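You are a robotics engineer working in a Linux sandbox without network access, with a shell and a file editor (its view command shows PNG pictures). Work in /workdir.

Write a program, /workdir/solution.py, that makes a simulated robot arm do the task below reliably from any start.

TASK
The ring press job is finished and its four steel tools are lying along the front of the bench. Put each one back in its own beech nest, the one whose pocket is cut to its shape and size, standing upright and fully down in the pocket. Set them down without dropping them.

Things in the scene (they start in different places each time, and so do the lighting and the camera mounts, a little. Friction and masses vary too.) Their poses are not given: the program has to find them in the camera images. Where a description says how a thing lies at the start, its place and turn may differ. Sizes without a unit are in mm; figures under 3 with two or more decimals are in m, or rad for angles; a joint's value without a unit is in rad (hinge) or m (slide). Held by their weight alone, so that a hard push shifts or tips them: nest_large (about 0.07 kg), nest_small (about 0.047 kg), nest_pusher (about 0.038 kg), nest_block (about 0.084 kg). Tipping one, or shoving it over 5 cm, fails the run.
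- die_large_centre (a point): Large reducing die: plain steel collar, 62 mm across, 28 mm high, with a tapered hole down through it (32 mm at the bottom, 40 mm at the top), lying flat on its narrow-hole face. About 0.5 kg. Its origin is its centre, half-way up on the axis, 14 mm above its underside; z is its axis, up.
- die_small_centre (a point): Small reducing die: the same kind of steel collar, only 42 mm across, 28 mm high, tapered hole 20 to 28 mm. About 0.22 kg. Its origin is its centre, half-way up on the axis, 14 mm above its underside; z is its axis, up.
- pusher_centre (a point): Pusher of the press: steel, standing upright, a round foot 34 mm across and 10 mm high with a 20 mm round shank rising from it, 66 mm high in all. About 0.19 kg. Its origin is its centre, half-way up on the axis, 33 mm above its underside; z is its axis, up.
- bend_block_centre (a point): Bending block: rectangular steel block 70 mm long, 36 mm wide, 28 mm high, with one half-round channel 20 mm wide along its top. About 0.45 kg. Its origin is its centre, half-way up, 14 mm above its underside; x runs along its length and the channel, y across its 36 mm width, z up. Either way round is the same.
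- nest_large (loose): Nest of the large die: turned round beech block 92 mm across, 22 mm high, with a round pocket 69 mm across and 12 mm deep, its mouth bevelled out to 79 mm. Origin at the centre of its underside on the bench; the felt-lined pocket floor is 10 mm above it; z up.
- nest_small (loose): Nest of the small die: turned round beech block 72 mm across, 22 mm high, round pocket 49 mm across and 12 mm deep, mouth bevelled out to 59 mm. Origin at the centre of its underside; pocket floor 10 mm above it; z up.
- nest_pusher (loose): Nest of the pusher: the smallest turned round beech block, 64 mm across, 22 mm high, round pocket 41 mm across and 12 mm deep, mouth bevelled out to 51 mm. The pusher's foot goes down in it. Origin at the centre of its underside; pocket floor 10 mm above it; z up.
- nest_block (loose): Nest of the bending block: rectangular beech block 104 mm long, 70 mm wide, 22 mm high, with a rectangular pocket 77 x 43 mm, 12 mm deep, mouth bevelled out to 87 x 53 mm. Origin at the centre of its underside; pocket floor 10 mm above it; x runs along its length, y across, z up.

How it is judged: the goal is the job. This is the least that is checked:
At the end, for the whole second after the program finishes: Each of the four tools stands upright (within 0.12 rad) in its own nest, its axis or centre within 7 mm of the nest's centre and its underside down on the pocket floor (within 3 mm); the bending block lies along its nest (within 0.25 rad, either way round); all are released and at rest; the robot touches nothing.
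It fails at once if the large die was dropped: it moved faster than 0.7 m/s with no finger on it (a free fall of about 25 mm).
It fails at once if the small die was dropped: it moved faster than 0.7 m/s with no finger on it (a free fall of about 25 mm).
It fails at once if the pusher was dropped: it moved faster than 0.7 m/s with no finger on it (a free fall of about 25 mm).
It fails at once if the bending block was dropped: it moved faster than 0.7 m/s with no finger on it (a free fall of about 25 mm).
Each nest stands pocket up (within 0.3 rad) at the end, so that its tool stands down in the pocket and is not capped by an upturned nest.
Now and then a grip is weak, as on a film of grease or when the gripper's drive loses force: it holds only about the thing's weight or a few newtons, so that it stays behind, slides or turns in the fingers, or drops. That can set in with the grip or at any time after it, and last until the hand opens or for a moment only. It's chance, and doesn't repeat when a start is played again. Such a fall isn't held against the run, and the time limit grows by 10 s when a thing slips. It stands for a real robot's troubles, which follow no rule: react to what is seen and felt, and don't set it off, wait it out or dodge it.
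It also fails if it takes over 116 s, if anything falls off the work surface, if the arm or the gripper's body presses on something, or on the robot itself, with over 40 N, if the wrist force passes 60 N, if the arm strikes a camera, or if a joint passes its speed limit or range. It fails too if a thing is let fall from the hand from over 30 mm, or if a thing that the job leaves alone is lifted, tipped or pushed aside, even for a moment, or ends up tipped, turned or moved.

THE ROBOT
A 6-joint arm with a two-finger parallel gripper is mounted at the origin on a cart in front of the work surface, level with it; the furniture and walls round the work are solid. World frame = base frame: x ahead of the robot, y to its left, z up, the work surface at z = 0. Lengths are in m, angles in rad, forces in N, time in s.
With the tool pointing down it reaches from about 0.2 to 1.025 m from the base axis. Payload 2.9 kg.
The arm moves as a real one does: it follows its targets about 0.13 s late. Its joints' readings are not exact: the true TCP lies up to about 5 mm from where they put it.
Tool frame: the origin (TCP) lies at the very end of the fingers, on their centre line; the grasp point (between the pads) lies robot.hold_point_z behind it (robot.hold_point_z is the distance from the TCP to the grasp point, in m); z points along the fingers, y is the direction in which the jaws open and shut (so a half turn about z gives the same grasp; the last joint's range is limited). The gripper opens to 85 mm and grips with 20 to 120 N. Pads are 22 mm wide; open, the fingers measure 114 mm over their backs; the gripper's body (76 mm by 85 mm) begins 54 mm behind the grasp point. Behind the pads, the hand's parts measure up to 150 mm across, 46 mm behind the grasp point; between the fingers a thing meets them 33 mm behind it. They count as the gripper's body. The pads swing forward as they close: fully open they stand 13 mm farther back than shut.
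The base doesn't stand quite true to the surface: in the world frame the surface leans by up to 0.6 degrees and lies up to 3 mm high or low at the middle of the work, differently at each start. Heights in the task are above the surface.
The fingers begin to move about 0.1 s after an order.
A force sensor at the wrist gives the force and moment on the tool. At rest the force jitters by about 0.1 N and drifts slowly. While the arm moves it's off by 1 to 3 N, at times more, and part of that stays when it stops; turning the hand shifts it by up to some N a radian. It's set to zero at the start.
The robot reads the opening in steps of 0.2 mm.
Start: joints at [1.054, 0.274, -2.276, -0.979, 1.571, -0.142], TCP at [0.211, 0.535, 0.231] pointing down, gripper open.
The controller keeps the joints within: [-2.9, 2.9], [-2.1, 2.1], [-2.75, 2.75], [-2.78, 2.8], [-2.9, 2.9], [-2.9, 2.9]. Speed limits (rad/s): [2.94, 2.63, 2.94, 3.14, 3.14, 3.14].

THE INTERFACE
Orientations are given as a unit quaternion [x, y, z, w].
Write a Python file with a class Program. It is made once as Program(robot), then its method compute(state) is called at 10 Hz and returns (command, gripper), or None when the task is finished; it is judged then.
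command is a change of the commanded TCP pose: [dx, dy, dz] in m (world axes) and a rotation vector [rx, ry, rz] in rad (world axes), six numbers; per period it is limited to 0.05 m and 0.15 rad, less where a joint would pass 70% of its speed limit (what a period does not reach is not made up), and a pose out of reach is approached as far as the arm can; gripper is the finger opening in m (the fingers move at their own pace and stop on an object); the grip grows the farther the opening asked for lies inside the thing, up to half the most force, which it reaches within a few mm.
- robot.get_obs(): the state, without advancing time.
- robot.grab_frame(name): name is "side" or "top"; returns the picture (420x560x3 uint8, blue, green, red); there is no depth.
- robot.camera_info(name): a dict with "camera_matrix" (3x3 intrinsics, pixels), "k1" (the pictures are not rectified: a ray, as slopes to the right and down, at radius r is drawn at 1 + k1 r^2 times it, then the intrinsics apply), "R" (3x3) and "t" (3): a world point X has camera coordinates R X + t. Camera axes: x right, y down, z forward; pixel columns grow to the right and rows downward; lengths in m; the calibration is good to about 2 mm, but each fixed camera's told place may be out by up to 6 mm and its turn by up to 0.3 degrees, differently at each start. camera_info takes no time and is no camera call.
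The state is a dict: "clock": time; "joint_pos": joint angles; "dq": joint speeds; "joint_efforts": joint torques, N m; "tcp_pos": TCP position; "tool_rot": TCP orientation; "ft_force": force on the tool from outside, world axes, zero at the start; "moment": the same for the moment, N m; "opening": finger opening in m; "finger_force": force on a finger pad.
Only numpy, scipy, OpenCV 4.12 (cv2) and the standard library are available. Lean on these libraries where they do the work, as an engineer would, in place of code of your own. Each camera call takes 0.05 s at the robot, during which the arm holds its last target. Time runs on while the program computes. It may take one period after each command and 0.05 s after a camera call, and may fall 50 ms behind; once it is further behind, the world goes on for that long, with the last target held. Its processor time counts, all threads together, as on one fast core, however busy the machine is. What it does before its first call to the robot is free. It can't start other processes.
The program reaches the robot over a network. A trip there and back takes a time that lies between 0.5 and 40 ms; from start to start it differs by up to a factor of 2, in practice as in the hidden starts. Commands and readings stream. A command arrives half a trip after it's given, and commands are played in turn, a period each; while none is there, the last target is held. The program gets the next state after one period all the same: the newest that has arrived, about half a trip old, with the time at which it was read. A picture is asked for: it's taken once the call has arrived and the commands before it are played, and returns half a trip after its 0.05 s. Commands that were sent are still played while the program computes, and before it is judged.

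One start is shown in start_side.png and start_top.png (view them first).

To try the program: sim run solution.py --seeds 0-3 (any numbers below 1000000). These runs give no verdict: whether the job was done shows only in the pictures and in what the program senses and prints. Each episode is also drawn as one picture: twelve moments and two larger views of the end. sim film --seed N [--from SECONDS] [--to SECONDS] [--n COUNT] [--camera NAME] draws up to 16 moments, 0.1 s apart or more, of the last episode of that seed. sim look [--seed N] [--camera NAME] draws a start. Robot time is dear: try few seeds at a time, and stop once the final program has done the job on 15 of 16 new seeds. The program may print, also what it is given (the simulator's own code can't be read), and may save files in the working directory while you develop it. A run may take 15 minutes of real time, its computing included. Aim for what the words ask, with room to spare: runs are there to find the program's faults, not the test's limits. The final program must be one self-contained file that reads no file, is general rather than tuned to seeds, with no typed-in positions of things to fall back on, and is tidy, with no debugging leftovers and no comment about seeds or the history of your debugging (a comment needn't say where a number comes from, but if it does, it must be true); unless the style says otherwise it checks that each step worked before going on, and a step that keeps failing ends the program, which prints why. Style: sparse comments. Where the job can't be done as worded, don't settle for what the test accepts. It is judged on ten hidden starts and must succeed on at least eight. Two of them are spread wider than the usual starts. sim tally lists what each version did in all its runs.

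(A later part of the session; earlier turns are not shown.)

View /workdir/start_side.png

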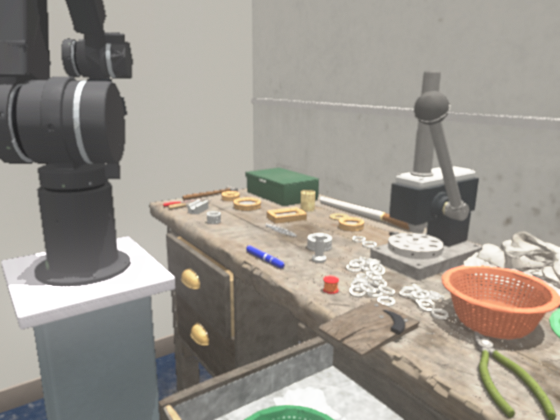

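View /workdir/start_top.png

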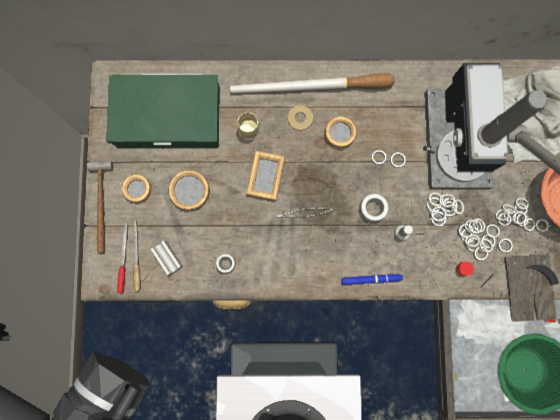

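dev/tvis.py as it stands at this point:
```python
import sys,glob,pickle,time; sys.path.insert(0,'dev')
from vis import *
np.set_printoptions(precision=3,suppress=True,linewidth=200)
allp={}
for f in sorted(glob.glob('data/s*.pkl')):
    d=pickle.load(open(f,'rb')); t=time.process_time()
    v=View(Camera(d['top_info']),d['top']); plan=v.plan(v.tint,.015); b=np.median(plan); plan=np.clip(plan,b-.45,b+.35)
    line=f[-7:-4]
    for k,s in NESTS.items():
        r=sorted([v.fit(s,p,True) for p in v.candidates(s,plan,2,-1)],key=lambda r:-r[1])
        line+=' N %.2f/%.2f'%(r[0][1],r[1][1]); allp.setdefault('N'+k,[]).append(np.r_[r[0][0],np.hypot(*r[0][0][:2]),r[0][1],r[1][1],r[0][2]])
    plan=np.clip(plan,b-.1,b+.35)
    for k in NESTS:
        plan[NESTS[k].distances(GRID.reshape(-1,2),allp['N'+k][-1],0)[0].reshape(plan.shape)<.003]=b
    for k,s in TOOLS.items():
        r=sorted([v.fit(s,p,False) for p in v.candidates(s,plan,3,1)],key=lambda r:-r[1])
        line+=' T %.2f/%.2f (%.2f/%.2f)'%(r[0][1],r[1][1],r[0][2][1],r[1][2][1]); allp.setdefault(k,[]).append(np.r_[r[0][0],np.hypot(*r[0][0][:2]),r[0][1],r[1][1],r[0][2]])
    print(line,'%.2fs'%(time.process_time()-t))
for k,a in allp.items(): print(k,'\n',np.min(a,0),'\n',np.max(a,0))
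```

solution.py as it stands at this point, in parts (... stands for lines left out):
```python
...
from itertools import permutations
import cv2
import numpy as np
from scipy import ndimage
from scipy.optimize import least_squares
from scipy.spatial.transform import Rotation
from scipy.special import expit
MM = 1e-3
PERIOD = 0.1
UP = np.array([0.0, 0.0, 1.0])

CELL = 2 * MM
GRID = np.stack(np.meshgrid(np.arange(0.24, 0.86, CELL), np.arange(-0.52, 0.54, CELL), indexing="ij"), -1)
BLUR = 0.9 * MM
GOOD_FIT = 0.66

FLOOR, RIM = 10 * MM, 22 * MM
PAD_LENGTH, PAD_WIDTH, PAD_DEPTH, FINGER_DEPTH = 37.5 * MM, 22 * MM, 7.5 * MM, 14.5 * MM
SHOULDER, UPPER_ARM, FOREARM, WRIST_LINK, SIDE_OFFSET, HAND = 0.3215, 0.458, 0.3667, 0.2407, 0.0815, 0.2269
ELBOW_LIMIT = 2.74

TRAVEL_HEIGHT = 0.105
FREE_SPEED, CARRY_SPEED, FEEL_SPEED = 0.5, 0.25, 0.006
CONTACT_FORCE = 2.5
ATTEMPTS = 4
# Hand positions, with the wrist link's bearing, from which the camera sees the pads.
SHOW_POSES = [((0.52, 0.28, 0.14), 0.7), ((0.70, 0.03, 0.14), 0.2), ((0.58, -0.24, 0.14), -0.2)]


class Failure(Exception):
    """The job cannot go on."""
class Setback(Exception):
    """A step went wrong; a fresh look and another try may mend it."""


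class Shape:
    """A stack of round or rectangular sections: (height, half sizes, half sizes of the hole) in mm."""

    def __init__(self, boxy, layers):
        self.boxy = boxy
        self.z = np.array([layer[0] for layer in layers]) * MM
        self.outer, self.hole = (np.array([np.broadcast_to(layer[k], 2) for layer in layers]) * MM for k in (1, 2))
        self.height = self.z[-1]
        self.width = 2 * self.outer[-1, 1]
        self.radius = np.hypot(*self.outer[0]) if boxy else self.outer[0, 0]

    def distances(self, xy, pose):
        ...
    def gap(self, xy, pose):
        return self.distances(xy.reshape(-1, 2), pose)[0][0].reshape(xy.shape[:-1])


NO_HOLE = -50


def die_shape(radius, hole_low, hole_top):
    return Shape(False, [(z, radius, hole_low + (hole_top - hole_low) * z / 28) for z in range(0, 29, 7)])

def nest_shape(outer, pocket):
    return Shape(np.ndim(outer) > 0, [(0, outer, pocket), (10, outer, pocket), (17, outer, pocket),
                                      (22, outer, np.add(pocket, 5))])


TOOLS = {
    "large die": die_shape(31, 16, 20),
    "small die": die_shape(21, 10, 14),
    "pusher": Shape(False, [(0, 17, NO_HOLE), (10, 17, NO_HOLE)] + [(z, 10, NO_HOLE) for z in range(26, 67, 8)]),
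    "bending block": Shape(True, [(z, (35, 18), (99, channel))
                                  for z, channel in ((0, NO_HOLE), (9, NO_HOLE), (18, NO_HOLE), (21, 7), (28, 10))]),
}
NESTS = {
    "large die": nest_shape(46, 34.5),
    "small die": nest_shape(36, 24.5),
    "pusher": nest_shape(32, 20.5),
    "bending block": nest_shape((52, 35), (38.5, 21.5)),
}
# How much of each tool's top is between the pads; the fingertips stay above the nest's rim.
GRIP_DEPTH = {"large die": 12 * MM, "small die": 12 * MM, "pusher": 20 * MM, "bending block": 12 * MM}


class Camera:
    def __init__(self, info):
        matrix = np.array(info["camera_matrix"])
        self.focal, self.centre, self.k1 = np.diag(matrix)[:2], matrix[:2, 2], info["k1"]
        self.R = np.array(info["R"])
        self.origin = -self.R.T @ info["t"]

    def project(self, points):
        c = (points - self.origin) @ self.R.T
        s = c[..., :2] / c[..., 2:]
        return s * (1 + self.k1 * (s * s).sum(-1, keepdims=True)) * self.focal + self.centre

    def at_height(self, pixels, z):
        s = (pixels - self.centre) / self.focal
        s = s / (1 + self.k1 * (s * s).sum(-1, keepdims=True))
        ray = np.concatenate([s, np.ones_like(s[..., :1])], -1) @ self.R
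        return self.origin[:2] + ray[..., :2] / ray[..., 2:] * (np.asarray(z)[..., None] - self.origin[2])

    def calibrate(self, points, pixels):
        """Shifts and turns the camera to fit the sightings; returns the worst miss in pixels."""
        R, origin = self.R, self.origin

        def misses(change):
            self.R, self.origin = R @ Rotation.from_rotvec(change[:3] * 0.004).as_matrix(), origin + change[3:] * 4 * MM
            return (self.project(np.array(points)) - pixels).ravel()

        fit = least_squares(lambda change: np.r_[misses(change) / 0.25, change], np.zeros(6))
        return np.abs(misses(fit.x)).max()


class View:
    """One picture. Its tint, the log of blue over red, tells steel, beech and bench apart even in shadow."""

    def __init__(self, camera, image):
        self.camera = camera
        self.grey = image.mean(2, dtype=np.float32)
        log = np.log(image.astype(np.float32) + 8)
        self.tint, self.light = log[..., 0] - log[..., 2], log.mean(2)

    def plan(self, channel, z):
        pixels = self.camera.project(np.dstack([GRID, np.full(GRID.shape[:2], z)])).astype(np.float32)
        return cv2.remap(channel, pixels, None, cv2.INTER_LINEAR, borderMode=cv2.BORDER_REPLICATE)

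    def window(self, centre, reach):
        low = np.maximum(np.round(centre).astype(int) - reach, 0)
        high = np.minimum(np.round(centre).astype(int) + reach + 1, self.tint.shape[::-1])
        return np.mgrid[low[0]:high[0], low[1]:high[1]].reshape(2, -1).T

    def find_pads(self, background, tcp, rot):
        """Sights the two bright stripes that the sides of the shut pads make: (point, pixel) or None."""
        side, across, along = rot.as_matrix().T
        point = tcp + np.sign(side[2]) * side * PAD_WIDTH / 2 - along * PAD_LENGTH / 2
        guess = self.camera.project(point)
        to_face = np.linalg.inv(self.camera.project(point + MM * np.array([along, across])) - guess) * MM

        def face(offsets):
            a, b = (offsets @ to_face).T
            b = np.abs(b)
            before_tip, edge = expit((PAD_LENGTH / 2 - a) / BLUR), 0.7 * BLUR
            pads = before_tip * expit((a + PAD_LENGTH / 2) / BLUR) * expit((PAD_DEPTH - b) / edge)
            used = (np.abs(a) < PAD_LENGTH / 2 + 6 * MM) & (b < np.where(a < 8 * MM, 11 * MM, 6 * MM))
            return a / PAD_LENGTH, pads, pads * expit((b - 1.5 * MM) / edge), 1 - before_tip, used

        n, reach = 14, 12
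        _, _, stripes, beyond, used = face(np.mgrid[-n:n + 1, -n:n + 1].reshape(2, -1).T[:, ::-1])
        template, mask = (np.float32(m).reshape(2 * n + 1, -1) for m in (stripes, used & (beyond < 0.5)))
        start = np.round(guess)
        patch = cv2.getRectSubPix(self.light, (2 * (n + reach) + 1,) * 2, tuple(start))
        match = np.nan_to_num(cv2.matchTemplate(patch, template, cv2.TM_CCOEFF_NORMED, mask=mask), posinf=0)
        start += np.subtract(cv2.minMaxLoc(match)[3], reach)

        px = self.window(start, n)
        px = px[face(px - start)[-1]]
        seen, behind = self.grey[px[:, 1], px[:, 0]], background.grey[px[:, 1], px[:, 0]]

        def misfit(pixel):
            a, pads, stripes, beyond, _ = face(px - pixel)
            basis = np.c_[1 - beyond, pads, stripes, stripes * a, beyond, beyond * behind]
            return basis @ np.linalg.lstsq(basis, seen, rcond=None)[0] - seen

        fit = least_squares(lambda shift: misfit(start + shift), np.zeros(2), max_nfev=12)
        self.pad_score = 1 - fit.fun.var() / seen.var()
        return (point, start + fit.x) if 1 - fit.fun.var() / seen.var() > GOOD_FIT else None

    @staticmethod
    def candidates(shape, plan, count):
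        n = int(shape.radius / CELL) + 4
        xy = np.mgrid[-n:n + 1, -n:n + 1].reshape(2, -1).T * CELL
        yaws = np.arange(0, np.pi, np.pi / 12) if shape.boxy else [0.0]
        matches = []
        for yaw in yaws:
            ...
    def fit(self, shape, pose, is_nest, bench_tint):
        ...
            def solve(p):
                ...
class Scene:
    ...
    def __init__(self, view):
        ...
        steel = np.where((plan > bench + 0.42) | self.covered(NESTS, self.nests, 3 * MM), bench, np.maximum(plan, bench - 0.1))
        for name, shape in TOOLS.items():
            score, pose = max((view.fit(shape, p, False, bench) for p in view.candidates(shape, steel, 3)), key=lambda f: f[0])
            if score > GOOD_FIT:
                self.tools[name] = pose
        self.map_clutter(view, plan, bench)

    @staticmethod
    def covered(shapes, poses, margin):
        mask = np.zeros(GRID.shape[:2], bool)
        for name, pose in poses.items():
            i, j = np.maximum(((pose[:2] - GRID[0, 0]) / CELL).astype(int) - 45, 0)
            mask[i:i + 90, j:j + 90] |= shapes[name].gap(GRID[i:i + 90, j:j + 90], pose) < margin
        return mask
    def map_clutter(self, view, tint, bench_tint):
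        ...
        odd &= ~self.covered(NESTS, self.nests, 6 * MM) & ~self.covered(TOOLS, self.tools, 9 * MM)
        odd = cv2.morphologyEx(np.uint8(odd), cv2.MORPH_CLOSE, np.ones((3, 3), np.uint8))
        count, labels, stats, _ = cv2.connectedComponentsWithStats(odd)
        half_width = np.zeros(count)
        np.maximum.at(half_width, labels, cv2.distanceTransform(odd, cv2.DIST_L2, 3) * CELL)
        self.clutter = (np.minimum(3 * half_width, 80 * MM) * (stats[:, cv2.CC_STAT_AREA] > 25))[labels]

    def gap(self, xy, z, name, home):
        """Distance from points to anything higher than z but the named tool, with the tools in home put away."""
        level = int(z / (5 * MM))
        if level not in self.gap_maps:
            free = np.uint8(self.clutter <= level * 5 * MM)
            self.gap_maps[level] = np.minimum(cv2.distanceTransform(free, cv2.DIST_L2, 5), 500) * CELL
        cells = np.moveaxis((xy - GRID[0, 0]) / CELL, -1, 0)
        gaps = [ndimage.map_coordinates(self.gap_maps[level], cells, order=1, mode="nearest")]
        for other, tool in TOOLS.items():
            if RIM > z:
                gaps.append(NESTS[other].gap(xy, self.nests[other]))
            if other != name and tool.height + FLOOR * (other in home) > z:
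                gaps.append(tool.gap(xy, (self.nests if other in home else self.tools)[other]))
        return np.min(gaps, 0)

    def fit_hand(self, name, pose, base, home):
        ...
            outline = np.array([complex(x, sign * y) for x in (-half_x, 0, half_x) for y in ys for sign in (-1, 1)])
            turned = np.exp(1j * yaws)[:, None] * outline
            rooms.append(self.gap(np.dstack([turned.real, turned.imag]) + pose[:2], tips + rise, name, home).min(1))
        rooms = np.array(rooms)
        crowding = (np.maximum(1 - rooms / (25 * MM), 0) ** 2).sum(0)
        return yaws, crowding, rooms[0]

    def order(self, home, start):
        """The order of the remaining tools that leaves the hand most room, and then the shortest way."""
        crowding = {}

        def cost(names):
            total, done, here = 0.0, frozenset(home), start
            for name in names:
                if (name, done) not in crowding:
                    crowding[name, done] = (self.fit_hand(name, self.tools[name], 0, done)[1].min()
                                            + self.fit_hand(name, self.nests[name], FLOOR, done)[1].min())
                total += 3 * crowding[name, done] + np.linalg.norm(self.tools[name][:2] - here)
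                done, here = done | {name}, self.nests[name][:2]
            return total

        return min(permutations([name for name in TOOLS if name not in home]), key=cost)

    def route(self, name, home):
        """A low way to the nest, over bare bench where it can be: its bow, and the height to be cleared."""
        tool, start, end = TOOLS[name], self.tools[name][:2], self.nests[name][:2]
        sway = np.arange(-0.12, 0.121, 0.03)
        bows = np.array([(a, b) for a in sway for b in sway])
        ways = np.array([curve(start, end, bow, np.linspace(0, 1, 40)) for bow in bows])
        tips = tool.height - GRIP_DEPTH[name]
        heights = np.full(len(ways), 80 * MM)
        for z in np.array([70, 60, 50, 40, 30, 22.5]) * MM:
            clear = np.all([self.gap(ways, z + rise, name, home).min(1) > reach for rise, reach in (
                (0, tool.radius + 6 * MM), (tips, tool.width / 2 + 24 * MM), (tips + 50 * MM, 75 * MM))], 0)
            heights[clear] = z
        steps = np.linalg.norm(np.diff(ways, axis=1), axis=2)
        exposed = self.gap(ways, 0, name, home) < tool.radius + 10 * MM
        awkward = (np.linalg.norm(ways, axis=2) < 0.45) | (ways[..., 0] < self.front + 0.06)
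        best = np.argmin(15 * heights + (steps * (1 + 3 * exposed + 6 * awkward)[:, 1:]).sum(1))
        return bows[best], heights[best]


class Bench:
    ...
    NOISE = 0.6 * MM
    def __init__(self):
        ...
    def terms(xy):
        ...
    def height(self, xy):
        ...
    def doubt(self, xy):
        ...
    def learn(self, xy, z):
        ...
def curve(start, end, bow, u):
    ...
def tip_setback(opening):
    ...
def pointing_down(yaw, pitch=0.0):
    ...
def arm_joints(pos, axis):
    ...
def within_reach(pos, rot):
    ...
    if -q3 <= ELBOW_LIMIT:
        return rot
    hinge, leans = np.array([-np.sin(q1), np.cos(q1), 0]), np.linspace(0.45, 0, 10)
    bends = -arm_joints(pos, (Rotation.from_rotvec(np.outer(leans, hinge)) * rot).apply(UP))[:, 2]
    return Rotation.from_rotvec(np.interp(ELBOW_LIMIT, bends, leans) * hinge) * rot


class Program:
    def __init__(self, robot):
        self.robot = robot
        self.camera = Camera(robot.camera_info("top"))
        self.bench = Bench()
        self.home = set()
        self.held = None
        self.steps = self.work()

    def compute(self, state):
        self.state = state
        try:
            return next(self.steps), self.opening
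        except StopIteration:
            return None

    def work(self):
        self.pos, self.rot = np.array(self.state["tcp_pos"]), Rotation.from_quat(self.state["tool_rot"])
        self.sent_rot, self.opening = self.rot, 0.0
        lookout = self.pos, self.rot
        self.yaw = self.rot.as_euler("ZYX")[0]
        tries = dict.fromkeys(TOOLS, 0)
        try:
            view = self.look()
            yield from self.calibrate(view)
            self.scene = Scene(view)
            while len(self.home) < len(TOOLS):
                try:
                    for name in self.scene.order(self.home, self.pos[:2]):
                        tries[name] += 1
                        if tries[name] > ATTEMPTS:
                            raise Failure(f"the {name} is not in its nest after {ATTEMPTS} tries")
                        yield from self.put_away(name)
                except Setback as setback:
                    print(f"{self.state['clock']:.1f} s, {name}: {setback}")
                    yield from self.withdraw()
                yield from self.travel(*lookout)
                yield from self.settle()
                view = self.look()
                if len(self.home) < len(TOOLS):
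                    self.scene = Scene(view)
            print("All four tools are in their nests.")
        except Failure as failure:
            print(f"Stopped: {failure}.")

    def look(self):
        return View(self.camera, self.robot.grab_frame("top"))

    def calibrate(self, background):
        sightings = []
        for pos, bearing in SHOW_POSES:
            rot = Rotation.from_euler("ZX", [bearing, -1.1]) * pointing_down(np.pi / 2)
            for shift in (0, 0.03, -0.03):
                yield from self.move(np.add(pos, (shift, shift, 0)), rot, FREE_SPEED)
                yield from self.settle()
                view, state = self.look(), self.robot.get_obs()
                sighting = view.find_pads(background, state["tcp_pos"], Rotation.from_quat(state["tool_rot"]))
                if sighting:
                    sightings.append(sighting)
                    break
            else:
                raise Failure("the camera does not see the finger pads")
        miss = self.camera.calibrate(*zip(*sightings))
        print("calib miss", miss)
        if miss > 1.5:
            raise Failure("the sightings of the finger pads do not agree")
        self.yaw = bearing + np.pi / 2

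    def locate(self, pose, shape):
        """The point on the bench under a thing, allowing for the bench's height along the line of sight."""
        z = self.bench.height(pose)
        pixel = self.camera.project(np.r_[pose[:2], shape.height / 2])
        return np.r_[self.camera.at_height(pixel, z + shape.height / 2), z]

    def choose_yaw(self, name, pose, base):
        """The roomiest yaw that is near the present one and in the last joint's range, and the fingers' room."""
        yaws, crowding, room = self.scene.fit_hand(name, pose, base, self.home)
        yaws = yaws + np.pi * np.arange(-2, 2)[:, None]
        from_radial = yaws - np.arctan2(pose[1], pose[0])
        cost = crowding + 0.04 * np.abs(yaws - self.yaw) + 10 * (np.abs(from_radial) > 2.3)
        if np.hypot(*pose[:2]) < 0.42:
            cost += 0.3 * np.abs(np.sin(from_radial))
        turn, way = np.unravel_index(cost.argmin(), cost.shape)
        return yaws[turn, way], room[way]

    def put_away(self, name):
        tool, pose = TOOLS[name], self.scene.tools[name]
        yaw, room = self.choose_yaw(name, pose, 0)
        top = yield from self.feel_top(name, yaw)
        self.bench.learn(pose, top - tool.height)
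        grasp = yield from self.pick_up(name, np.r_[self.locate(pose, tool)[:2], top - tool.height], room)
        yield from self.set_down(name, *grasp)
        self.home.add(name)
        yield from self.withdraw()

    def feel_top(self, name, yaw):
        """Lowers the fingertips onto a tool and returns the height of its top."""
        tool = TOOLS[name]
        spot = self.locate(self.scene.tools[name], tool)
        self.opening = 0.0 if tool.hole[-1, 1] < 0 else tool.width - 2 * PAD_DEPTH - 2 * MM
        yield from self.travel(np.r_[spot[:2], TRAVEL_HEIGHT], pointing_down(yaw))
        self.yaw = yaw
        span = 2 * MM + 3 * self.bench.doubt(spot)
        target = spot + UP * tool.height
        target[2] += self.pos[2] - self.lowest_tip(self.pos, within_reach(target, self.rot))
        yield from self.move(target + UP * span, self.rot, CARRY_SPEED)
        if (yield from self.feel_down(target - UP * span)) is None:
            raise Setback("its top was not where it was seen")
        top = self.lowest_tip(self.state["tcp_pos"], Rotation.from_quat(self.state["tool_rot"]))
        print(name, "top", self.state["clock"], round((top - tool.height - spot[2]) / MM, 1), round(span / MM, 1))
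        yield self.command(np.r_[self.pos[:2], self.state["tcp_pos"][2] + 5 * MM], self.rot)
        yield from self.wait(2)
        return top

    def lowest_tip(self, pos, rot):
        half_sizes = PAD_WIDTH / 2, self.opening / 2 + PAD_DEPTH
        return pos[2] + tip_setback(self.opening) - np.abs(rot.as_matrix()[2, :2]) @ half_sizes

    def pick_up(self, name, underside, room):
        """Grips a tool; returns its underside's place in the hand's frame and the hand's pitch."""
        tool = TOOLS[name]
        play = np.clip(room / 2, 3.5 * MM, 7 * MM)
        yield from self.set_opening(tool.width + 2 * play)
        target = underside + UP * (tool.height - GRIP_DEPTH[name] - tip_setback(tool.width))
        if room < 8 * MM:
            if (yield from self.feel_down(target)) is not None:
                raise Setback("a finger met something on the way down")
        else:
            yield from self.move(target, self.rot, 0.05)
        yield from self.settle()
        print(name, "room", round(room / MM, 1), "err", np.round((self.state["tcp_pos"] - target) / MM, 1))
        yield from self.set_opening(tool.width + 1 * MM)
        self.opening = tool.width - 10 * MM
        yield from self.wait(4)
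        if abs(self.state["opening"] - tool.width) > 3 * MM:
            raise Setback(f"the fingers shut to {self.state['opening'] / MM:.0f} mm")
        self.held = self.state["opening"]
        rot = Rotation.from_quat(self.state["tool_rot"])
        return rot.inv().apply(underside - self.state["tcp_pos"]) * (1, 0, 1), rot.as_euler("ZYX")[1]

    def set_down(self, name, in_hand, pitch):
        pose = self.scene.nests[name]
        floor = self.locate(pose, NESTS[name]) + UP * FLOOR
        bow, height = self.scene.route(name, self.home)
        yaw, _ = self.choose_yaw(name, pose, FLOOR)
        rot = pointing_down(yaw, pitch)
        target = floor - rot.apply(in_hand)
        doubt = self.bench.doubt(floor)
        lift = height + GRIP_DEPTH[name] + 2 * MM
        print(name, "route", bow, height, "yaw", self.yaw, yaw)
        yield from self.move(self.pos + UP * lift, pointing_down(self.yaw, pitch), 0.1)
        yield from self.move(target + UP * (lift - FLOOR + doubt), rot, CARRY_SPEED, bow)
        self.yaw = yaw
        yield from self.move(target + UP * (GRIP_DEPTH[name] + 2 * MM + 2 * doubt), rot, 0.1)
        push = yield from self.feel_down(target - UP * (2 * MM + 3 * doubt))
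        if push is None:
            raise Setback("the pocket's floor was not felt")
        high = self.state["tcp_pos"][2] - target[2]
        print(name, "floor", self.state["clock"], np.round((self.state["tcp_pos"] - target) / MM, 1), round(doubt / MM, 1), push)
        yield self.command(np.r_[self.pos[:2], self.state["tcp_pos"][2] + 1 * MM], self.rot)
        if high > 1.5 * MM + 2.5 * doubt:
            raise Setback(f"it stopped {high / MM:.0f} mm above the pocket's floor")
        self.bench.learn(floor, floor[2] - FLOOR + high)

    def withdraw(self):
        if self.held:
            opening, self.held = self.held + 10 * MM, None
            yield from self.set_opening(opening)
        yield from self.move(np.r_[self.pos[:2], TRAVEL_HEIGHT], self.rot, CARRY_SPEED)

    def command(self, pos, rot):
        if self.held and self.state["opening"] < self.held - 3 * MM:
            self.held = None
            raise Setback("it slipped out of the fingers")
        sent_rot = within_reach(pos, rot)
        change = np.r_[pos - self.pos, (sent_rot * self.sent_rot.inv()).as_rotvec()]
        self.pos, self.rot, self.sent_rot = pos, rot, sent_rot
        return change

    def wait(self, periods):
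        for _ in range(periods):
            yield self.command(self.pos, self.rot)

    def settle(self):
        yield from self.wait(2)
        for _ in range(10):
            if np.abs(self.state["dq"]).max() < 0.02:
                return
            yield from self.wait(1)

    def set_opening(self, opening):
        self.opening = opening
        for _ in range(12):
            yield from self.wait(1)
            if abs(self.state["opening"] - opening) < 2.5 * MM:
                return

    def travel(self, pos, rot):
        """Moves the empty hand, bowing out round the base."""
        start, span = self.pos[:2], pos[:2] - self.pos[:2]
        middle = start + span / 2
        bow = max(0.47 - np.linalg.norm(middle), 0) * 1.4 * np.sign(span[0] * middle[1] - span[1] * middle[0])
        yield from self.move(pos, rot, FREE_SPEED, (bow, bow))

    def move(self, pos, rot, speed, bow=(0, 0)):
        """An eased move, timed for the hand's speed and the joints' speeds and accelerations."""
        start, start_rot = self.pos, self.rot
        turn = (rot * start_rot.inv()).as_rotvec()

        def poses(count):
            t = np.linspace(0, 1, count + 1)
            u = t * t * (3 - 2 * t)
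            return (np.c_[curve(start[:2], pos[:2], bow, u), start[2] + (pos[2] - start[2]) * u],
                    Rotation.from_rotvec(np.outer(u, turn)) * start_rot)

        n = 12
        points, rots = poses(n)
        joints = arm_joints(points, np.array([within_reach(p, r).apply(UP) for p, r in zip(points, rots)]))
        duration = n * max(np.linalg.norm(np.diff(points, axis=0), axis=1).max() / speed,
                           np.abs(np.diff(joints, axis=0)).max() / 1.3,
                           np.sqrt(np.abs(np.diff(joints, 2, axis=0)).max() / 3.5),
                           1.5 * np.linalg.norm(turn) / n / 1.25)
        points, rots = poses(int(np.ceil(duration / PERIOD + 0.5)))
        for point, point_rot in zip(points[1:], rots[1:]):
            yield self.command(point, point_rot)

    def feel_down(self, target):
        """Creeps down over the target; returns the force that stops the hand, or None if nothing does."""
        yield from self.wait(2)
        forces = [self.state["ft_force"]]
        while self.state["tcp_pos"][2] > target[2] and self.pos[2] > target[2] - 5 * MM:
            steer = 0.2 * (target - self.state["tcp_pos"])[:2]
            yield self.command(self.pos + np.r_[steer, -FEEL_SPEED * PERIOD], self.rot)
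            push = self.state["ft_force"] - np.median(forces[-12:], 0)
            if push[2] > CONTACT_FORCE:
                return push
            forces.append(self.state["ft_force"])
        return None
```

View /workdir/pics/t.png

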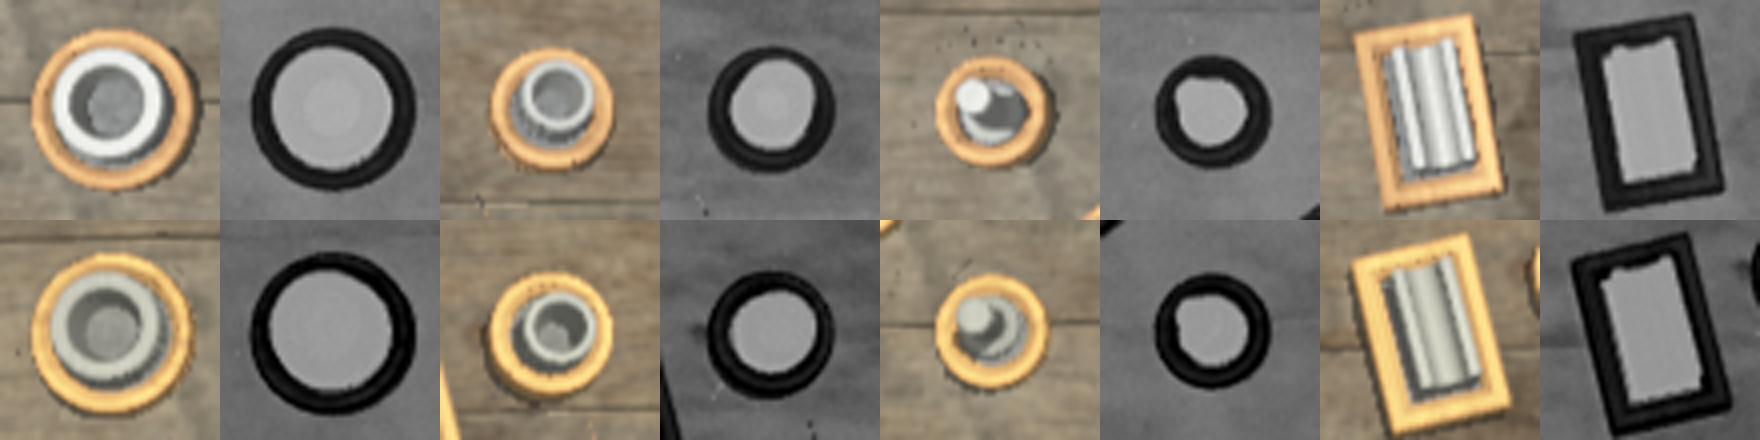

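```bash
cd /workdir; python3 - <<'EOF'
t=open('solution.py').read()
def cut(a,b,new):
    global t
    i=t.index(a); j=t.index(b,i) if b else len(t)
    t=t[:i]+new+t[j:]

t=t.replace('''FREE_SPEED, CARRY_SPEED, FEEL_SPEED = 0.5, 0.25, 0.006
CONTACT_FORCE = 2.5
''','''FREE_SPEED, CARRY_SPEED, LIFT_SPEED, SEAT_SPEED, TOUCH_SPEED = 0.5, 0.25, 0.1, 0.0055, 0.004
CONTACT_FORCE = 2.5
''')
t=t.replace("        self.pad_score = 1 - fit.fun.var() / seen.var()\n","")
t=t.replace('''    def __init__(self, boxy, layers):
        self.boxy = boxy
''','''    def __init__(self, boxy, layers, is_nest=False):
        self.boxy, self.is_nest = boxy, is_nest
''')
t=t.replace("(22, outer, np.add(pocket, 5))])","(22, outer, np.add(pocket, 5))], is_nest=True)")
t=t.replace('''.reshape(xy.shape[:-1])

''','''.reshape(xy.shape[:-1])

    def cover(self, xy, pose):
        """How much of each line of sight meets the body, and how much a nest's felt or a tool's top."""
        outer, hole = self.distances(xy, pose)
        section = np.maximum(outer, -hole)
        return expit(-section.min(0) / BLUR), expit(-(hole.max(0) if self.is_nest else section[-1]) / BLUR)

''',1)
cut("    @staticmethod\n    def candidates(","    def gap(self, xy, z, name, home)",'''    def fit(self, parts, tint_range=(-np.inf, np.inf), light_weight=0.0):
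        """Fits the outlines of parts, (shape, pose, height of its base) from the lowest up, with free colours.

        Returns the share of the picture's variance that the last part explains, the poses,
        and how its body and its felt or top stand out in tint and light.
        """
        shapes, poses, bases = zip(*parts)
        poses = np.array(poses)
        free = np.array([[True, True, shape.boxy] for shape in shapes])
        for margin in (8 * MM, 5 * MM):
            reach = max(np.linalg.norm(pose[:2] - poses[0, :2]) + shape.radius for shape, pose in zip(shapes, poses))
            px = self.window(self.camera.project(np.r_[poses[0, :2], RIM]), int(reach / CELL) + 12)
            seen = np.c_[self.tint[px[:, 1], px[:, 0]], light_weight * self.light[px[:, 1], px[:, 0]]]
            xys = [self.camera.at_height(px, base + shape.z[:, None]) for shape, base in zip(shapes, bases)]
            near = np.any([s.distances(xy, p)[0].min(0) < margin for s, xy, p in zip(shapes, xys, poses)], 0)
            near &= (tint_range[0] < seen[:, 0]) & (seen[:, 0] < tint_range[1])
            if near.sum() < 80:
                return 0.0, poses, np.zeros((2, 2))
            seen, xys = seen[near], [xy[:, near] for xy in xys]

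            def paint(values, count=len(parts)):
                poses[free] = values
                basis = [np.ones(len(seen))]
                for shape, xy, pose in zip(shapes[:count], xys, poses):
                    body, face = shape.cover(xy, pose)
                    basis = basis[:1] + [column * (1 - body) for column in basis[1:]] + [body, face]
                colours = np.linalg.lstsq(np.transpose(basis), seen, rcond=None)[0]
                return (np.transpose(basis) @ colours - seen).ravel(), colours

            scale = np.broadcast_to([MM, MM, 0.03], poses.shape)[free]
            best = least_squares(lambda values: paint(values)[0], poses[free], x_scale=scale, loss="soft_l1",
                                 f_scale=0.04, max_nfev=10, xtol=1e-4).x
            misfit, colours = paint(best)
        return 1 - misfit.var() / paint(best, len(parts) - 1)[0].var(), poses, colours[-2:]


def candidates(shape, plan, count):
    """The places and turns at which a plan view correlates best with a shape's footprint."""
    n = int(shape.radius / CELL) + 4
    xy = np.mgrid[-n:n + 1, -n:n + 1].reshape(2, -1).T * CELL
    yaws = np.arange(0, np.pi, np.pi / 12) if shape.boxy else [0.0]
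    matches = []
    for yaw in yaws:
        outer, hole = shape.distances(xy, (0, 0, yaw))
        body = np.float32(expit(-np.maximum(outer[0], -hole[0]) / MM)).reshape(2 * n + 1, -1)
        weight = np.float32(outer[0] < 7 * MM).reshape(body.shape)
        weight /= weight.sum()
        body -= (body * weight).sum()
        product, mean, square = (cv2.matchTemplate(a, b, cv2.TM_CCORR)
                                 for a, b in ((plan, body * weight), (plan, weight), (plan * plan, weight)))
        matches.append(product / np.sqrt(square - mean * mean + 0.02 ** 2))
    best = np.max(matches, 0)
    for _ in range(count):
        i, j = np.unravel_index(best.argmax(), best.shape)
        yield np.r_[GRID[i + n, j + n], yaws[np.argmax([match[i, j] for match in matches])]]
        cv2.circle(best, (int(j), int(i)), n, -1, -1)


def footprints(shapes, poses, margin):
    mask = np.zeros(GRID.shape[:2], bool)
    for name, pose in poses.items():
        i, j = np.maximum(((pose[:2] - GRID[0, 0]) / CELL).astype(int) - 45, 0)
        mask[i:i + 90, j:j + 90] |= shapes[name].gap(GRID[i:i + 90, j:j + 90], pose) < margin
    return mask


class Scene:
    """Where the tools, the nests and the clutter are. Poses are (x, y, yaw) for a bench at z = 0."""

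    def __init__(self, view):
        self.nests, self.tools, self.gap_maps = {}, {}, {}
        self.home, self.handled = set(), set()
        tint = view.plan(view.tint, 15 * MM)
        self.wood = np.median(tint[40:-40, 60:-60])
        wooden_rows = np.mean(np.abs(tint[:, 60:-60] - self.wood) < 0.1, 1) > 0.5
        self.front = GRID[np.argmax(ndimage.minimum_filter1d(wooden_rows, 10, origin=-5)) + 2, 0, 0]
        self.survey(view)
        self.clutter = self.map_clutter(view, tint)

    def survey(self, view):
        """Finds everything afresh; a tool counts as home only while it is seen in its nest."""
        for name in list(self.home):
            if not (self.find_on_nest(view, name, name, [self.nests[name]]) and self.off_centre(name) < 5.5 * MM):
                self.home.remove(name)
        away = [name for name in TOOLS if name not in self.home]
        tint = np.where(GRID[..., 0] > self.front, view.plan(view.tint, 15 * MM) - self.wood, 0)
        for name in away:
            pose = self.find(view, NESTS[name], -np.clip(tint, -0.45, 0.35))
            if pose is not None:
                self.nests[name] = pose
            elif name not in self.nests:
                raise Failure(f"the nest of the {name} is not in sight")
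        steel = np.where((tint > TOO_BLUE) | footprints(NESTS, self.nests, 3 * MM), 0, np.maximum(tint, -0.1))
        for name in away:
            pose = self.find(view, TOOLS[name], steel)
            if pose is not None:
                self.tools[name] = pose
            elif name not in self.handled or not self.find_fallen(view, name):
                raise Failure(f"the {name} is not to be seen standing on the bench or on a nest")

    def find(self, view, shape, plan):
        tint_range = self.wood + np.array([-np.inf if shape.is_nest else -0.15, TOO_BLUE])
        best, found = GOOD_FIT, None
        for guess in candidates(shape, plan, 4):
            score, (pose,), contrast = view.fit([(shape, guess, 0)], tint_range)
            right_stuff = contrast[0, 0] < -0.12 if shape.is_nest else contrast[0, 0] + contrast[1, 0] / 2 > 0.06
            if right_stuff and score > best:
                best, found = score, pose
        return found

    def find_fallen(self, view, name):
        """Looks for a tool in or on the nest nearest to where it left the hand."""
        last = self.tools[name]
        nest = min(NESTS, key=lambda other: NESTS[other].gap(last[:2], self.nests[other]))
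        guesses = [last + 12 * MM * np.array([np.cos(a), np.sin(a), 0]) for a in np.arange(6) * np.pi / 3]
        return self.find_on_nest(view, name, nest, [last, self.nests[nest], *guesses])

    def find_on_nest(self, view, name, nest, guesses):
        fits = [view.fit([(NESTS[nest], self.nests[nest], 0), (TOOLS[name], guess, FLOOR)], light_weight=0.4)
                for guess in guesses]
        score, poses, _ = max(fits, key=lambda fit: fit[0] * (fit[2][1, 1] > 0))
        self.last_score = score
        if score > SEEN_ON_NEST:
            self.nests[nest], self.tools[name] = poses
        return score > SEEN_ON_NEST

    def off_centre(self, name):
        return np.linalg.norm((self.tools[name] - self.nests[name])[:2])

    def map_clutter(self, view, tint):
        """Whatever else does not look like bench is clutter, taken to be 1.5 times as high as it is wide."""
        on_bench = GRID[..., 0] > self.front
        wood = np.float32(on_bench & (np.abs(tint - self.wood) < 0.07))
        wood_tint = (cv2.blur(tint * wood, (61, 61)) + 0.01 * self.wood) / (cv2.blur(wood, (61, 61)) + 0.01)
        light = view.plan(view.light, 15 * MM)
        odd = on_bench & ((np.abs(tint - wood_tint) > 0.085) | (light > np.percentile(light[wood > 0], 75) + 0.25))
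        odd &= ~footprints(NESTS, self.nests, 6 * MM) & ~footprints(TOOLS, self.tools, 9 * MM)
        odd = cv2.morphologyEx(np.uint8(odd), cv2.MORPH_CLOSE, np.ones((3, 3), np.uint8))
        count, labels, stats, _ = cv2.connectedComponentsWithStats(odd)
        half_width = np.zeros(count)
        np.maximum.at(half_width, labels, cv2.distanceTransform(odd, cv2.DIST_L2, 3) * CELL)
        return (np.minimum(3 * half_width, 80 * MM) * (stats[:, cv2.CC_STAT_AREA] > 25))[labels]

    def support(self, name):
        """What a tool may be propped on: the nest, if any, and the least and the most it can be off the bench."""
        pose = self.tools[name]
        under = footprints(TOOLS, {name: pose}, 2 * MM)
        for other, nest in NESTS.items():
            if nest.gap(GRID[under], self.nests[other]).min() < 0:
                return other, FLOOR * (nest.gap(pose[:2], self.nests[other]) < -15 * MM), RIM + 10 * MM
        return None, 0.0, min(self.clutter[under].max(), RIM + 10 * MM)

''')
t=t.replace("GOOD_FIT = 0.66\n","GOOD_FIT, SEEN_ON_NEST = 0.66, 0.3\nTOO_BLUE = 0.42\n")
t=t.replace('''                gaps.append(tool.gap(xy, (self.nests if other in home else self.tools)[other]))
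''','''                gaps.append(tool.gap(xy, (self.nests if other in home else self.tools)[other]))
''')
t=t.replace("def order(self, home, start):","def order(self, start):").replace("frozenset(home), start","frozenset(self.home), start").replace("if name not in home]), key=cost)","if name not in self.home]), key=cost)")
t=t.replace("def route(self, name, home):","def route(self, name):").replace("z + rise, name, home).min(1) > reach","z + rise, name, self.home).min(1) > reach").replace("self.gap(ways, 0, name, home)","self.gap(ways, 0, name, self.home)")
cut("class Program:",None,'''class Program:
    def __init__(self, robot):
        self.robot = robot
        self.camera = Camera(robot.camera_info("top"))
        self.bench = Bench()
        self.opening, self.held = 0.0, None
        self.steps = self.work()

    def compute(self, state):
        self.state = state
        change = next(self.steps, None)
        return None if change is None else (change, self.opening)

    def work(self):
        self.pos = np.array(self.state["tcp_pos"])
        self.rot = self.sent_rot = self.hand_rot()
        lookout = self.pos, self.rot
        tries = dict.fromkeys(TOOLS, 0)
        try:
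            view = self.look()
            yield from self.calibrate(view)
            self.scene = scene = Scene(view)
            while len(scene.home) < len(TOOLS):
                for name in scene.order(self.pos[:2]):
                    tries[name] += 1
                    if tries[name] > ATTEMPTS:
                        raise Failure(f"the {name} is not in its nest after {ATTEMPTS} tries")
                    try:
                        yield from self.put_away(name)
                    except Setback as setback:
                        print(f"{self.state['clock']:.1f} s, {name}: {setback}; looking again.")
                        scene.tools[name] = np.r_[self.state["tcp_pos"][:2], self.hand_rot().as_euler("ZYX")[0]]
                    yield from self.withdraw()
                    if name not in scene.home:
                        break
                yield from self.travel(*lookout)
                yield from self.settle()
                scene.survey(self.look())
            print("Done. Off centre, as seen:", ", ".join(f"{n} {scene.off_centre(n) / MM:.1f} mm" for n in TOOLS))
        except Failure as failure:
            print(f"Stopped: {failure}.")

    def hand_rot(self):
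        return Rotation.from_quat(self.state["tool_rot"])

    def look(self):
        return View(self.camera, self.robot.grab_frame("top"))

    def calibrate(self, background):
        sightings = []
        for pos, bearing in SHOW_POSES:
            rot = Rotation.from_euler("ZX", [bearing, -1.1]) * pointing_down(np.pi / 2)
            for shift in (0, 0.03, -0.03):
                yield from self.move(np.add(pos, (shift, shift, 0)), rot, FREE_SPEED)
                yield from self.settle()
                view, self.state = self.look(), self.robot.get_obs()
                sighting = view.find_pads(background, self.state["tcp_pos"], self.hand_rot())
                if sighting:
                    sightings.append(sighting)
                    break
            else:
                raise Failure("the camera does not see the finger pads")
        miss = self.camera.calibrate(*zip(*sightings))
        print("DBG calib miss", miss)
        if miss > 1.5:
            raise Failure("the sightings of the finger pads do not agree")

    def locate(self, pose, shape):
        """The point on the bench under a thing, allowing for the bench's height along the line of sight."""
        z = self.bench.height(pose)
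        pixel = self.camera.project(np.r_[pose[:2], shape.height / 2])
        return np.r_[self.camera.at_height(pixel, z + shape.height / 2), z]

    def choose_yaw(self, name, pose, base, jaw_line=None):
        """The roomiest yaw that is near the present one and in the last joint's range, and the fingers' room."""
        yaws, crowding, room = self.scene.fit_hand(name, pose, base, self.scene.home)
        yaws = yaws + np.pi * np.arange(-2, 2)[:, None]
        from_radial = yaws - np.arctan2(pose[1], pose[0])
        cost = crowding + 0.04 * np.abs(yaws - self.rot.as_euler("ZYX")[0]) + 10 * (np.abs(from_radial) > 2.3)
        if jaw_line is not None:
            cost += 2 * np.abs(np.cos(yaws - np.arctan2(jaw_line[1], jaw_line[0])))
        turn, way = np.unravel_index(cost.argmin(), cost.shape)
        return yaws[turn, way], room[way]

    def put_away(self, name):
        scene, tool, pose = self.scene, TOOLS[name], self.scene.tools[name]
        nest, low, high = scene.support(name)
        # A propped tool is gripped along its slope, which levels it; a leaning hand grips across its lean.
        if nest:
            yaw, room = self.choose_yaw(name, pose, FLOOR, pose - scene.nests[nest])
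        else:
            yaw, room = self.choose_yaw(name, pose, 0, (-pose[1], pose[0]) if np.hypot(*pose[:2]) < 0.415 else None)
        scene.handled.add(name)
        base = yield from self.feel_base(name, yaw, low, high)
        rise = base - self.bench.height(pose) - low
        level = abs(rise) < 1.5 * MM + 2 * self.bench.doubt(pose)
        if not (level and scene.off_centre(name) < 5.5 * MM):
            if not high:
                self.bench.learn(pose, base)
            elif not level:
                base -= rise / 2
            grasp = yield from self.pick_up(name, np.r_[self.locate(pose, tool)[:2], base], room)
            yield from self.carry(name, *grasp)
        scene.home.add(name)

    def feel_base(self, name, yaw, low, high):
        """Lowers the fingertips onto a tool's top and returns the height of its underside."""
        tool = TOOLS[name]
        spot = self.locate(self.scene.tools[name], tool)
        self.opening = 0.0 if tool.hole[-1, 1] < 0 else tool.width - 2 * PAD_DEPTH - 2 * MM
        yield from self.travel(np.r_[spot[:2], TRAVEL_HEIGHT + low], pointing_down(yaw))
        span = 2 * MM + 3 * self.bench.doubt(spot)
        top = spot + UP * tool.height
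        touch = top[2] - self.tip_rise(within_reach(top, self.rot))
        if (yield from self.feel_down(touch + high + span, touch + low - span, TOUCH_SPEED)) is None:
            raise Setback("its top was not where it was seen")
        base = self.state["tcp_pos"][2] + self.tip_rise(self.hand_rot()) - tool.height
        print("DBG", name, "top", self.state["clock"], round((base - spot[2]) / MM, 1), round(span / MM, 1), low, high, np.round((self.state["tcp_pos"] - spot)[:2] / MM, 1), "r", np.hypot(*spot[:2]).round(3))
        yield from self.back_off(5 * MM)
        return base

    def tip_rise(self, rot):
        """The height of the pads' lowest corner above the TCP."""
        half_sizes = PAD_WIDTH / 2, self.opening / 2 + PAD_DEPTH
        return tip_setback(self.opening) - np.abs(rot.as_matrix()[2, :2]) @ half_sizes

    def pick_up(self, name, underside, room):
        """Grips a tool; returns its underside's place in the hand's frame and the hand's pitch."""
        tool = TOOLS[name]
        wide = tool.width + np.clip(room, 8 * MM, 14 * MM)
        yield from self.set_opening(wide)
        target = underside + UP * (tool.height - GRIP_DEPTH[name] - tip_setback(tool.width))
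        if room < 8 * MM:
            yield from self.move(np.r_[target[:2], self.pos[2]], self.rot, LIFT_SPEED)
            if (yield from self.feel_down(self.pos[2], target[2] + 1 * MM, TOUCH_SPEED)) is not None:
                raise Setback("a finger met something on the way down")
        yield from self.move(target, self.rot, 0.03)
        yield from self.settle()
        print("DBG", name, "room", round(room / MM, 1), "err", np.round((self.state["tcp_pos"] - target) / MM, 1))
        for _ in range(2):
            self.opening = tool.width - 10 * MM
            yield from self.wait(6)
            if -5 * MM < self.state["opening"] - tool.width < 3 * MM and self.state["finger_force"] > 15:
                break
            felt = f"{self.state['finger_force']:.0f} N at {self.state['opening'] / MM:.0f} mm"
            print("DBG regrip", felt)
            yield from self.set_opening(wide)
        else:
            raise Setback(f"no proper grip ({felt})")
        self.held = self.state["opening"]
        rot = self.hand_rot()
        return rot.inv().apply(underside - self.state["tcp_pos"]) * (1, 0, 1), rot.as_euler("ZYX")[1]

    def carry(self, name, in_hand, pitch):
        pose = self.scene.nests[name]
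        floor = self.locate(pose, NESTS[name]) + UP * FLOOR
        bow, height = self.scene.route(name)
        rot = pointing_down(self.choose_yaw(name, pose, FLOOR)[0], pitch)
        target = floor - rot.apply(in_hand)
        doubt = self.bench.doubt(floor)
        # High enough even for a tool that has slid to the ends of the pads.
        lift = height + GRIP_DEPTH[name] + 2 * MM
        yield from self.move(self.pos + UP * lift, pointing_down(self.rot.as_euler("ZYX")[0], pitch), LIFT_SPEED)
        yield from self.move(target + UP * (lift - FLOOR + doubt), rot, CARRY_SPEED, bow)
        yield from self.wait(2)
        above = yield from self.seat(target[2], GRIP_DEPTH[name] + 2 * MM + 2 * doubt, 1.5 * MM + 2 * doubt)
        print("DBG", name, "floor", self.state["clock"], np.round((self.state["tcp_pos"] - target) / MM, 1), round(above / MM, 1), round(doubt / MM, 1), "h", height, "pitch", round(pitch, 3))
        self.bench.learn(floor, floor[2] - FLOOR + above)

    def seat(self, z, slow_zone, tolerance):
        """Lowers the held tool until it stands, giving way to the bevel; returns how far above z that was."""
        start, last = z + slow_zone, np.inf
        for _ in range(4):
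            push = yield from self.feel_down(start, z - tolerance, SEAT_SPEED)
            if push is None:
                raise Setback("the pocket's floor was not felt")
            above = self.state["tcp_pos"][2] - z
            print("DBG contact", round(above / MM, 1), push.round(1))
            if above < tolerance or above > last - 1 * MM or np.linalg.norm(push[:2]) < 0.3 * push[2]:
                break
            yield from self.back_off(3 * MM)
            yield from self.move(self.pos + np.r_[push[:2] / np.linalg.norm(push[:2]) * 3 * MM, 0], self.rot, LIFT_SPEED)
            start, last = self.pos[2], above
        yield from self.back_off(1 * MM)
        if above > tolerance:
            raise Setback(f"it stopped {above / MM:.0f} mm early")
        return above

    def withdraw(self):
        if self.held:
            opening, self.held = self.held + 12 * MM, None
            yield from self.set_opening(opening)
        yield from self.move(np.r_[self.pos[:2], max(self.pos[2], TRAVEL_HEIGHT)], self.rot, CARRY_SPEED)
        yield from self.wait(1)

    def command(self, pos, rot):
        if self.held and self.state["opening"] < self.held - 3.5 * MM:
            self.held = None
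            raise Setback("it slipped out of the fingers")
        sent_rot = within_reach(pos, rot)
        change = np.r_[pos - self.pos, (sent_rot * self.sent_rot.inv()).as_rotvec()]
        self.pos, self.rot, self.sent_rot = pos, rot, sent_rot
        return change

    def wait(self, periods):
        for _ in range(periods):
            yield self.command(self.pos, self.rot)

    def settle(self):
        yield from self.wait(2)
        for _ in range(10):
            if np.abs(self.state["dq"]).max() < 0.02:
                return
            yield from self.wait(1)

    def back_off(self, distance):
        yield self.command(np.r_[self.pos[:2], self.state["tcp_pos"][2] + distance], self.rot)
        yield from self.wait(2)

    def set_opening(self, opening):
        self.opening = opening
        for _ in range(12):
            yield from self.wait(1)
            if abs(self.state["opening"] - opening) < 2.5 * MM:
                return

    def travel(self, pos, rot):
        """Moves the empty hand, bowing out round the base."""
        start, span = self.pos[:2], pos[:2] - self.pos[:2]
        middle = start + span / 2
        bow = max(0.47 - np.linalg.norm(middle), 0) * 1.4 * np.sign(span[0] * middle[1] - span[1] * middle[0])
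        yield from self.move(pos, rot, FREE_SPEED, (bow, bow))

    def move(self, pos, rot, speed, bow=(0, 0)):
        """An eased move, timed for the hand's speed and the joints' speeds and accelerations."""
        start, start_rot = self.pos, self.rot
        turn = (rot * start_rot.inv()).as_rotvec()

        def poses(count):
            t = np.linspace(0, 1, count + 1)
            u = t * t * (3 - 2 * t)
            return (np.c_[curve(start[:2], pos[:2], bow, u), start[2] + (pos[2] - start[2]) * u],
                    Rotation.from_rotvec(np.outer(u, turn)) * start_rot)

        n = 12
        points, rots = poses(n)
        joints = arm_joints(points, np.array([within_reach(p, r).apply(UP) for p, r in zip(points, rots)]))
        duration = n * max(np.linalg.norm(np.diff(points, axis=0), axis=1).max() / speed,
                           np.abs(np.diff(joints, axis=0)).max() / 1.3,
                           np.sqrt(np.abs(np.diff(joints, 2, axis=0)).max() / 3.5),
                           1.5 * np.linalg.norm(turn) / n / 1.15)
        points, rots = poses(int(np.ceil(duration / PERIOD + 0.5)))
        for point, point_rot in zip(points[1:], rots[1:]):
            yield self.command(point, point_rot)

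    def feel_down(self, slow_from, lowest, creep):
        """Goes down, slowing to a creep by a given height; returns the force that stops it, or None."""
        forces, speeds = [self.state["ft_force"]], [0.0]
        while self.state["tcp_pos"][2] > lowest and self.pos[2] > lowest - 5 * MM:
            speeds.append(min(creep + 3 * max(self.pos[2] - slow_from, 0), speeds[-1] + 0.03, LIFT_SPEED))
            yield self.command(self.pos - UP * speeds[-1] * PERIOD, self.rot)
            push = self.state["ft_force"] - np.median(forces[-12:], 0)
            if push[2] > CONTACT_FORCE + 40 * max(speeds[-4:]):
                return push
            forces.append(self.state["ft_force"])
        return None
''')
open('solution.py','w').write(t)
EOF
cat > dev/tpair.py <<'EOF'
import sys,glob,pickle,time; sys.path.insert(0,'.')
from solution import *
np.set_printoptions(precision=2,suppress=True,linewidth=200)
def pair(sc,v,n):
    s,p,c=v.fit([(NESTS[n],sc.nests[n],0),(TOOLS[n],sc.nests[n],FLOOR)],light_weight=.4); return s,c[1,1],(p[1]-p[0])[:2]*1e3,(p[0]-sc.nests[n])[:2]*1e3
if 'e' in sys.argv[1]:
  E=[]
  for f in sorted(glob.glob('data/s*.pkl')):
    d=pickle.load(open(f,'rb')); v=View(Camera(d['top_info']),d['top']); t=time.process_time(); sc=Scene(v); t=time.process_time()-t
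    r=[pair(sc,v,n) for n in TOOLS]; E.append([x[0]*(x[1]>0) for x in r])
    print(f[-7:-4],'%.2fs'%t,np.array(E[-1]),np.array([x[1] for x in r]),'r',np.array([np.hypot(*p[:2])*1e3 for p in sc.tools.values()]).round())
  print(np.max(E,0))
for f in sorted(glob.glob('data/run%s*.pkl'%sys.argv[2])):
    d=pickle.load(open(f,'rb')); cam=Camera(d['info']); cam.R,cam.origin=d['R'],d['origin']
    tops=[s[1] for s in d['shots'] if s[0]=='top']; sc=Scene(View(cam,tops[0])); v=View(cam,tops[-1])
    print(f[5:-4],' | '.join('%.2f %.2f %s %s'%pair(sc,v,n) for n in TOOLS))
EOF
OMP_NUM_THREADS=1 python3 dev/tpair.py e a
```

```text
000 1.37s [ 0.   -0.   -0.21  0.  ] [-0.02 -0.02  0.   -0.  ] r [439. 580. 449. 483.]
001 1.26s [-0. -0.  0.  0.] [-0.01 -0.05 -0.   -0.  ] r [468. 420. 572. 433.]
002 0.90s [ 0.    0.   -0.   -0.03] [-0.03 -0.06 -0.03  0.01] r [464. 440. 465. 531.]
003 1.21s [0. 0. 0. 0.] [-0.01 -0.01 -0.01 -0.01] r [553. 470. 447. 499.]
004 1.10s [-0.  0.  0.  0.] [-0.01 -0.01 -0.01 -0.02] r [582. 471. 489. 475.]
005 1.42s [ 0.  0. -0.  0.] [-0.01 -0.01 -0.04 -0.  ] r [489. 442. 508. 423.]
006 1.17s [0. 0. 0. 0.] [-0.01 -0.02 -0.01 -0.03] r [434. 441. 476. 584.]
007 1.24s [ 0.  0. -0.  0.] [-0.   -0.01 -0.03 -0.03] r [454. 552. 600. 425.]
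008 1.29s [-0. -0.  0.  0.] [-0.   -0.02 -0.01 -0.02] r [432. 441. 529. 584.]
009 1.37s [-0.  0.  0.  0.] [-0.02 -0.03 -0.02 -0.  ] r [569. 469. 505. 441.]
010 1.22s [-0.    0.    0.    0.21] [-0.01 -0.01 -0.    0.  ] r [435. 442. 505. 434.]
011 1.23s [-0. -0. -0.  0.] [-0.01 -0.07 -0.1  -0.03] r [545. 511. 441. 423.]
012 1.25s [ 0.    0.   -0.    0.15] [-0.01 -0.01 -0.    0.  ] r [518. 541. 473. 502.]
013 1.39s [ 0.  0. -0.  0.] [-0.01 -0.01 -0.03 -0.01] r [487. 457. 441. 442.]
014 1.40s [0.   0.   0.06 0.19] [-0.01 -0.01  0.    0.  ] r [537. 425. 501. 468.]
015 1.29s [ 0.  0. -0. -0.] [-0.01 -0.03 -0.01 -0.02] r [438. 505. 527. 427.]
016 1.37s [ 0.  0. -0.  0.] [-0.01 -0.03 -0.03 -0.02] r [439. 582. 522. 440.]
017 1.17s [ 0.  0. -0.  0.] [-0.01 -0.03 -0.04 -0.01] r [470. 490. 552. 442.]
018 1.37s [0.   0.   0.   0.27] [-0.01 -0.01 -0.01  0.  ] r [525. 465. 459. 435.]
019 1.39s [ 0.    0.38 -0.    0.  ] [-0.    0.   -0.03 -0.  ] r [588. 435. 441. 507.]
020 1.44s [0.14 0.07 0.   0.  ] [ 0.07  0.01 -0.   -0.11] r [523. 502. 451. 537.]
021 1.26s [ 0.  0. -0.  0.] [-0.01 -0.02 -0.08 -0.01] r [447. 481. 485. 509.]
022 1.22s [-0. -0. -0. -0.] [-0.01 -0.03 -0.02 -0.03] r [422. 479. 541. 453.]
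023 0.87s [ 0.    0.   -0.16  0.  ] [-0.01 -0.05  0.03 -0.06] r [450. 478. 551. 519.]
024 1.33s [0. 0. 0. 0.] [-0.02 -0.03 -0.01 -0.02] r [439. 539. 461. 464.]
025 1.30s [-0. -0.  0.  0.] [-0.07 -0.08 -0.03 -0.01] r [558. 613. 444. 534.]
026 1.28s [ 0. -0. -0.  0.] [-0.01 -0.01 -0.   -0.02] r [428. 604. 472. 477.]
027 1.27s [ 0.    0.   -0.    0.23] [-0.03 -0.   -0.04  0.  ] r [549. 522. 467. 443.]
028 1.36s [0. 0. 0. 0.] [-0.03 -0.03 -0.02 -0.02] r [492. 446. 526. 500.]
029 1.29s [ 0.  0. -0.  0.] [-0.   -0.02 -0.01 -0.01] r [436. 500. 460. 515.]
030 1.24s [0.   0.11 0.   0.28] [-0.03  0.03 -0.02  0.01] r [544. 604. 491. 443.]
031 1.30s [0. 0. 0. 0.] [-0.02 -0.03 -0.04 -0.01] r [464. 527. 474. 522.]
032 1.31s [ 0.  0. -0.  0.] [-0.   -0.01 -0.03 -0.01] r [446. 460. 551. 515.]
033 1.39s [0. 0. 0. 0.] [-0.03 -0.02 -0.01 -0.01] r [471. 448. 475. 438.]
034 1.30s [-0. -0.  0. -0.] [-0.03 -0.01 -0.02 -0.01] r [441. 480. 546. 414.]
035 1.25s [0.3  0.   0.   0.22] [ 0.   -0.02 -0.01  0.01] r [532. 455. 508. 454.]
036 1.29s [0. 0. 0. 0.] [-0.02 -0.01 -0.01 -0.01] r [572. 471. 431. 490.]
037 1.36s [0. 0. 0. 0.] [-0.02 -0.   -0.01 -0.  ] r [538. 498. 474. 425.]
038 1.34s [ 0.    0.   -0.    0.16] [-0.01 -0.01 -0.03  0.  ] r [595. 435. 471. 472.]
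039 1.19s [ 0.26  0.   -0.    0.  ] [ 0.   -0.01 -0.01 -0.01] r [470. 457. 439. 519.]
[0.3  0.38 0.06 0.28]
runa_000 0.69 0.37 [1.48 0.01] [-0.04  0.05] | 0.79 0.22 [ 2.73 -0.04] [ 1.32 -1.03] | 0.47 0.22 [-1.2  -1.84] [-0.31  0.16] | 0.46 0.04 [ 1.22 -2.36] [ 0.01 -0.13]
runa_001 0.69 0.26 [ 0.87 -1.11] [-0.05 -0.1 ] | 0.58 0.33 [-2.15 -2.21] [ 0.24 -0.43] | 0.48 0.15 [3.06 1.12] [ 0.23 -0.01] | 0.50 0.06 [ 1.32 -1.99] [ 0.62 -0.46]
```

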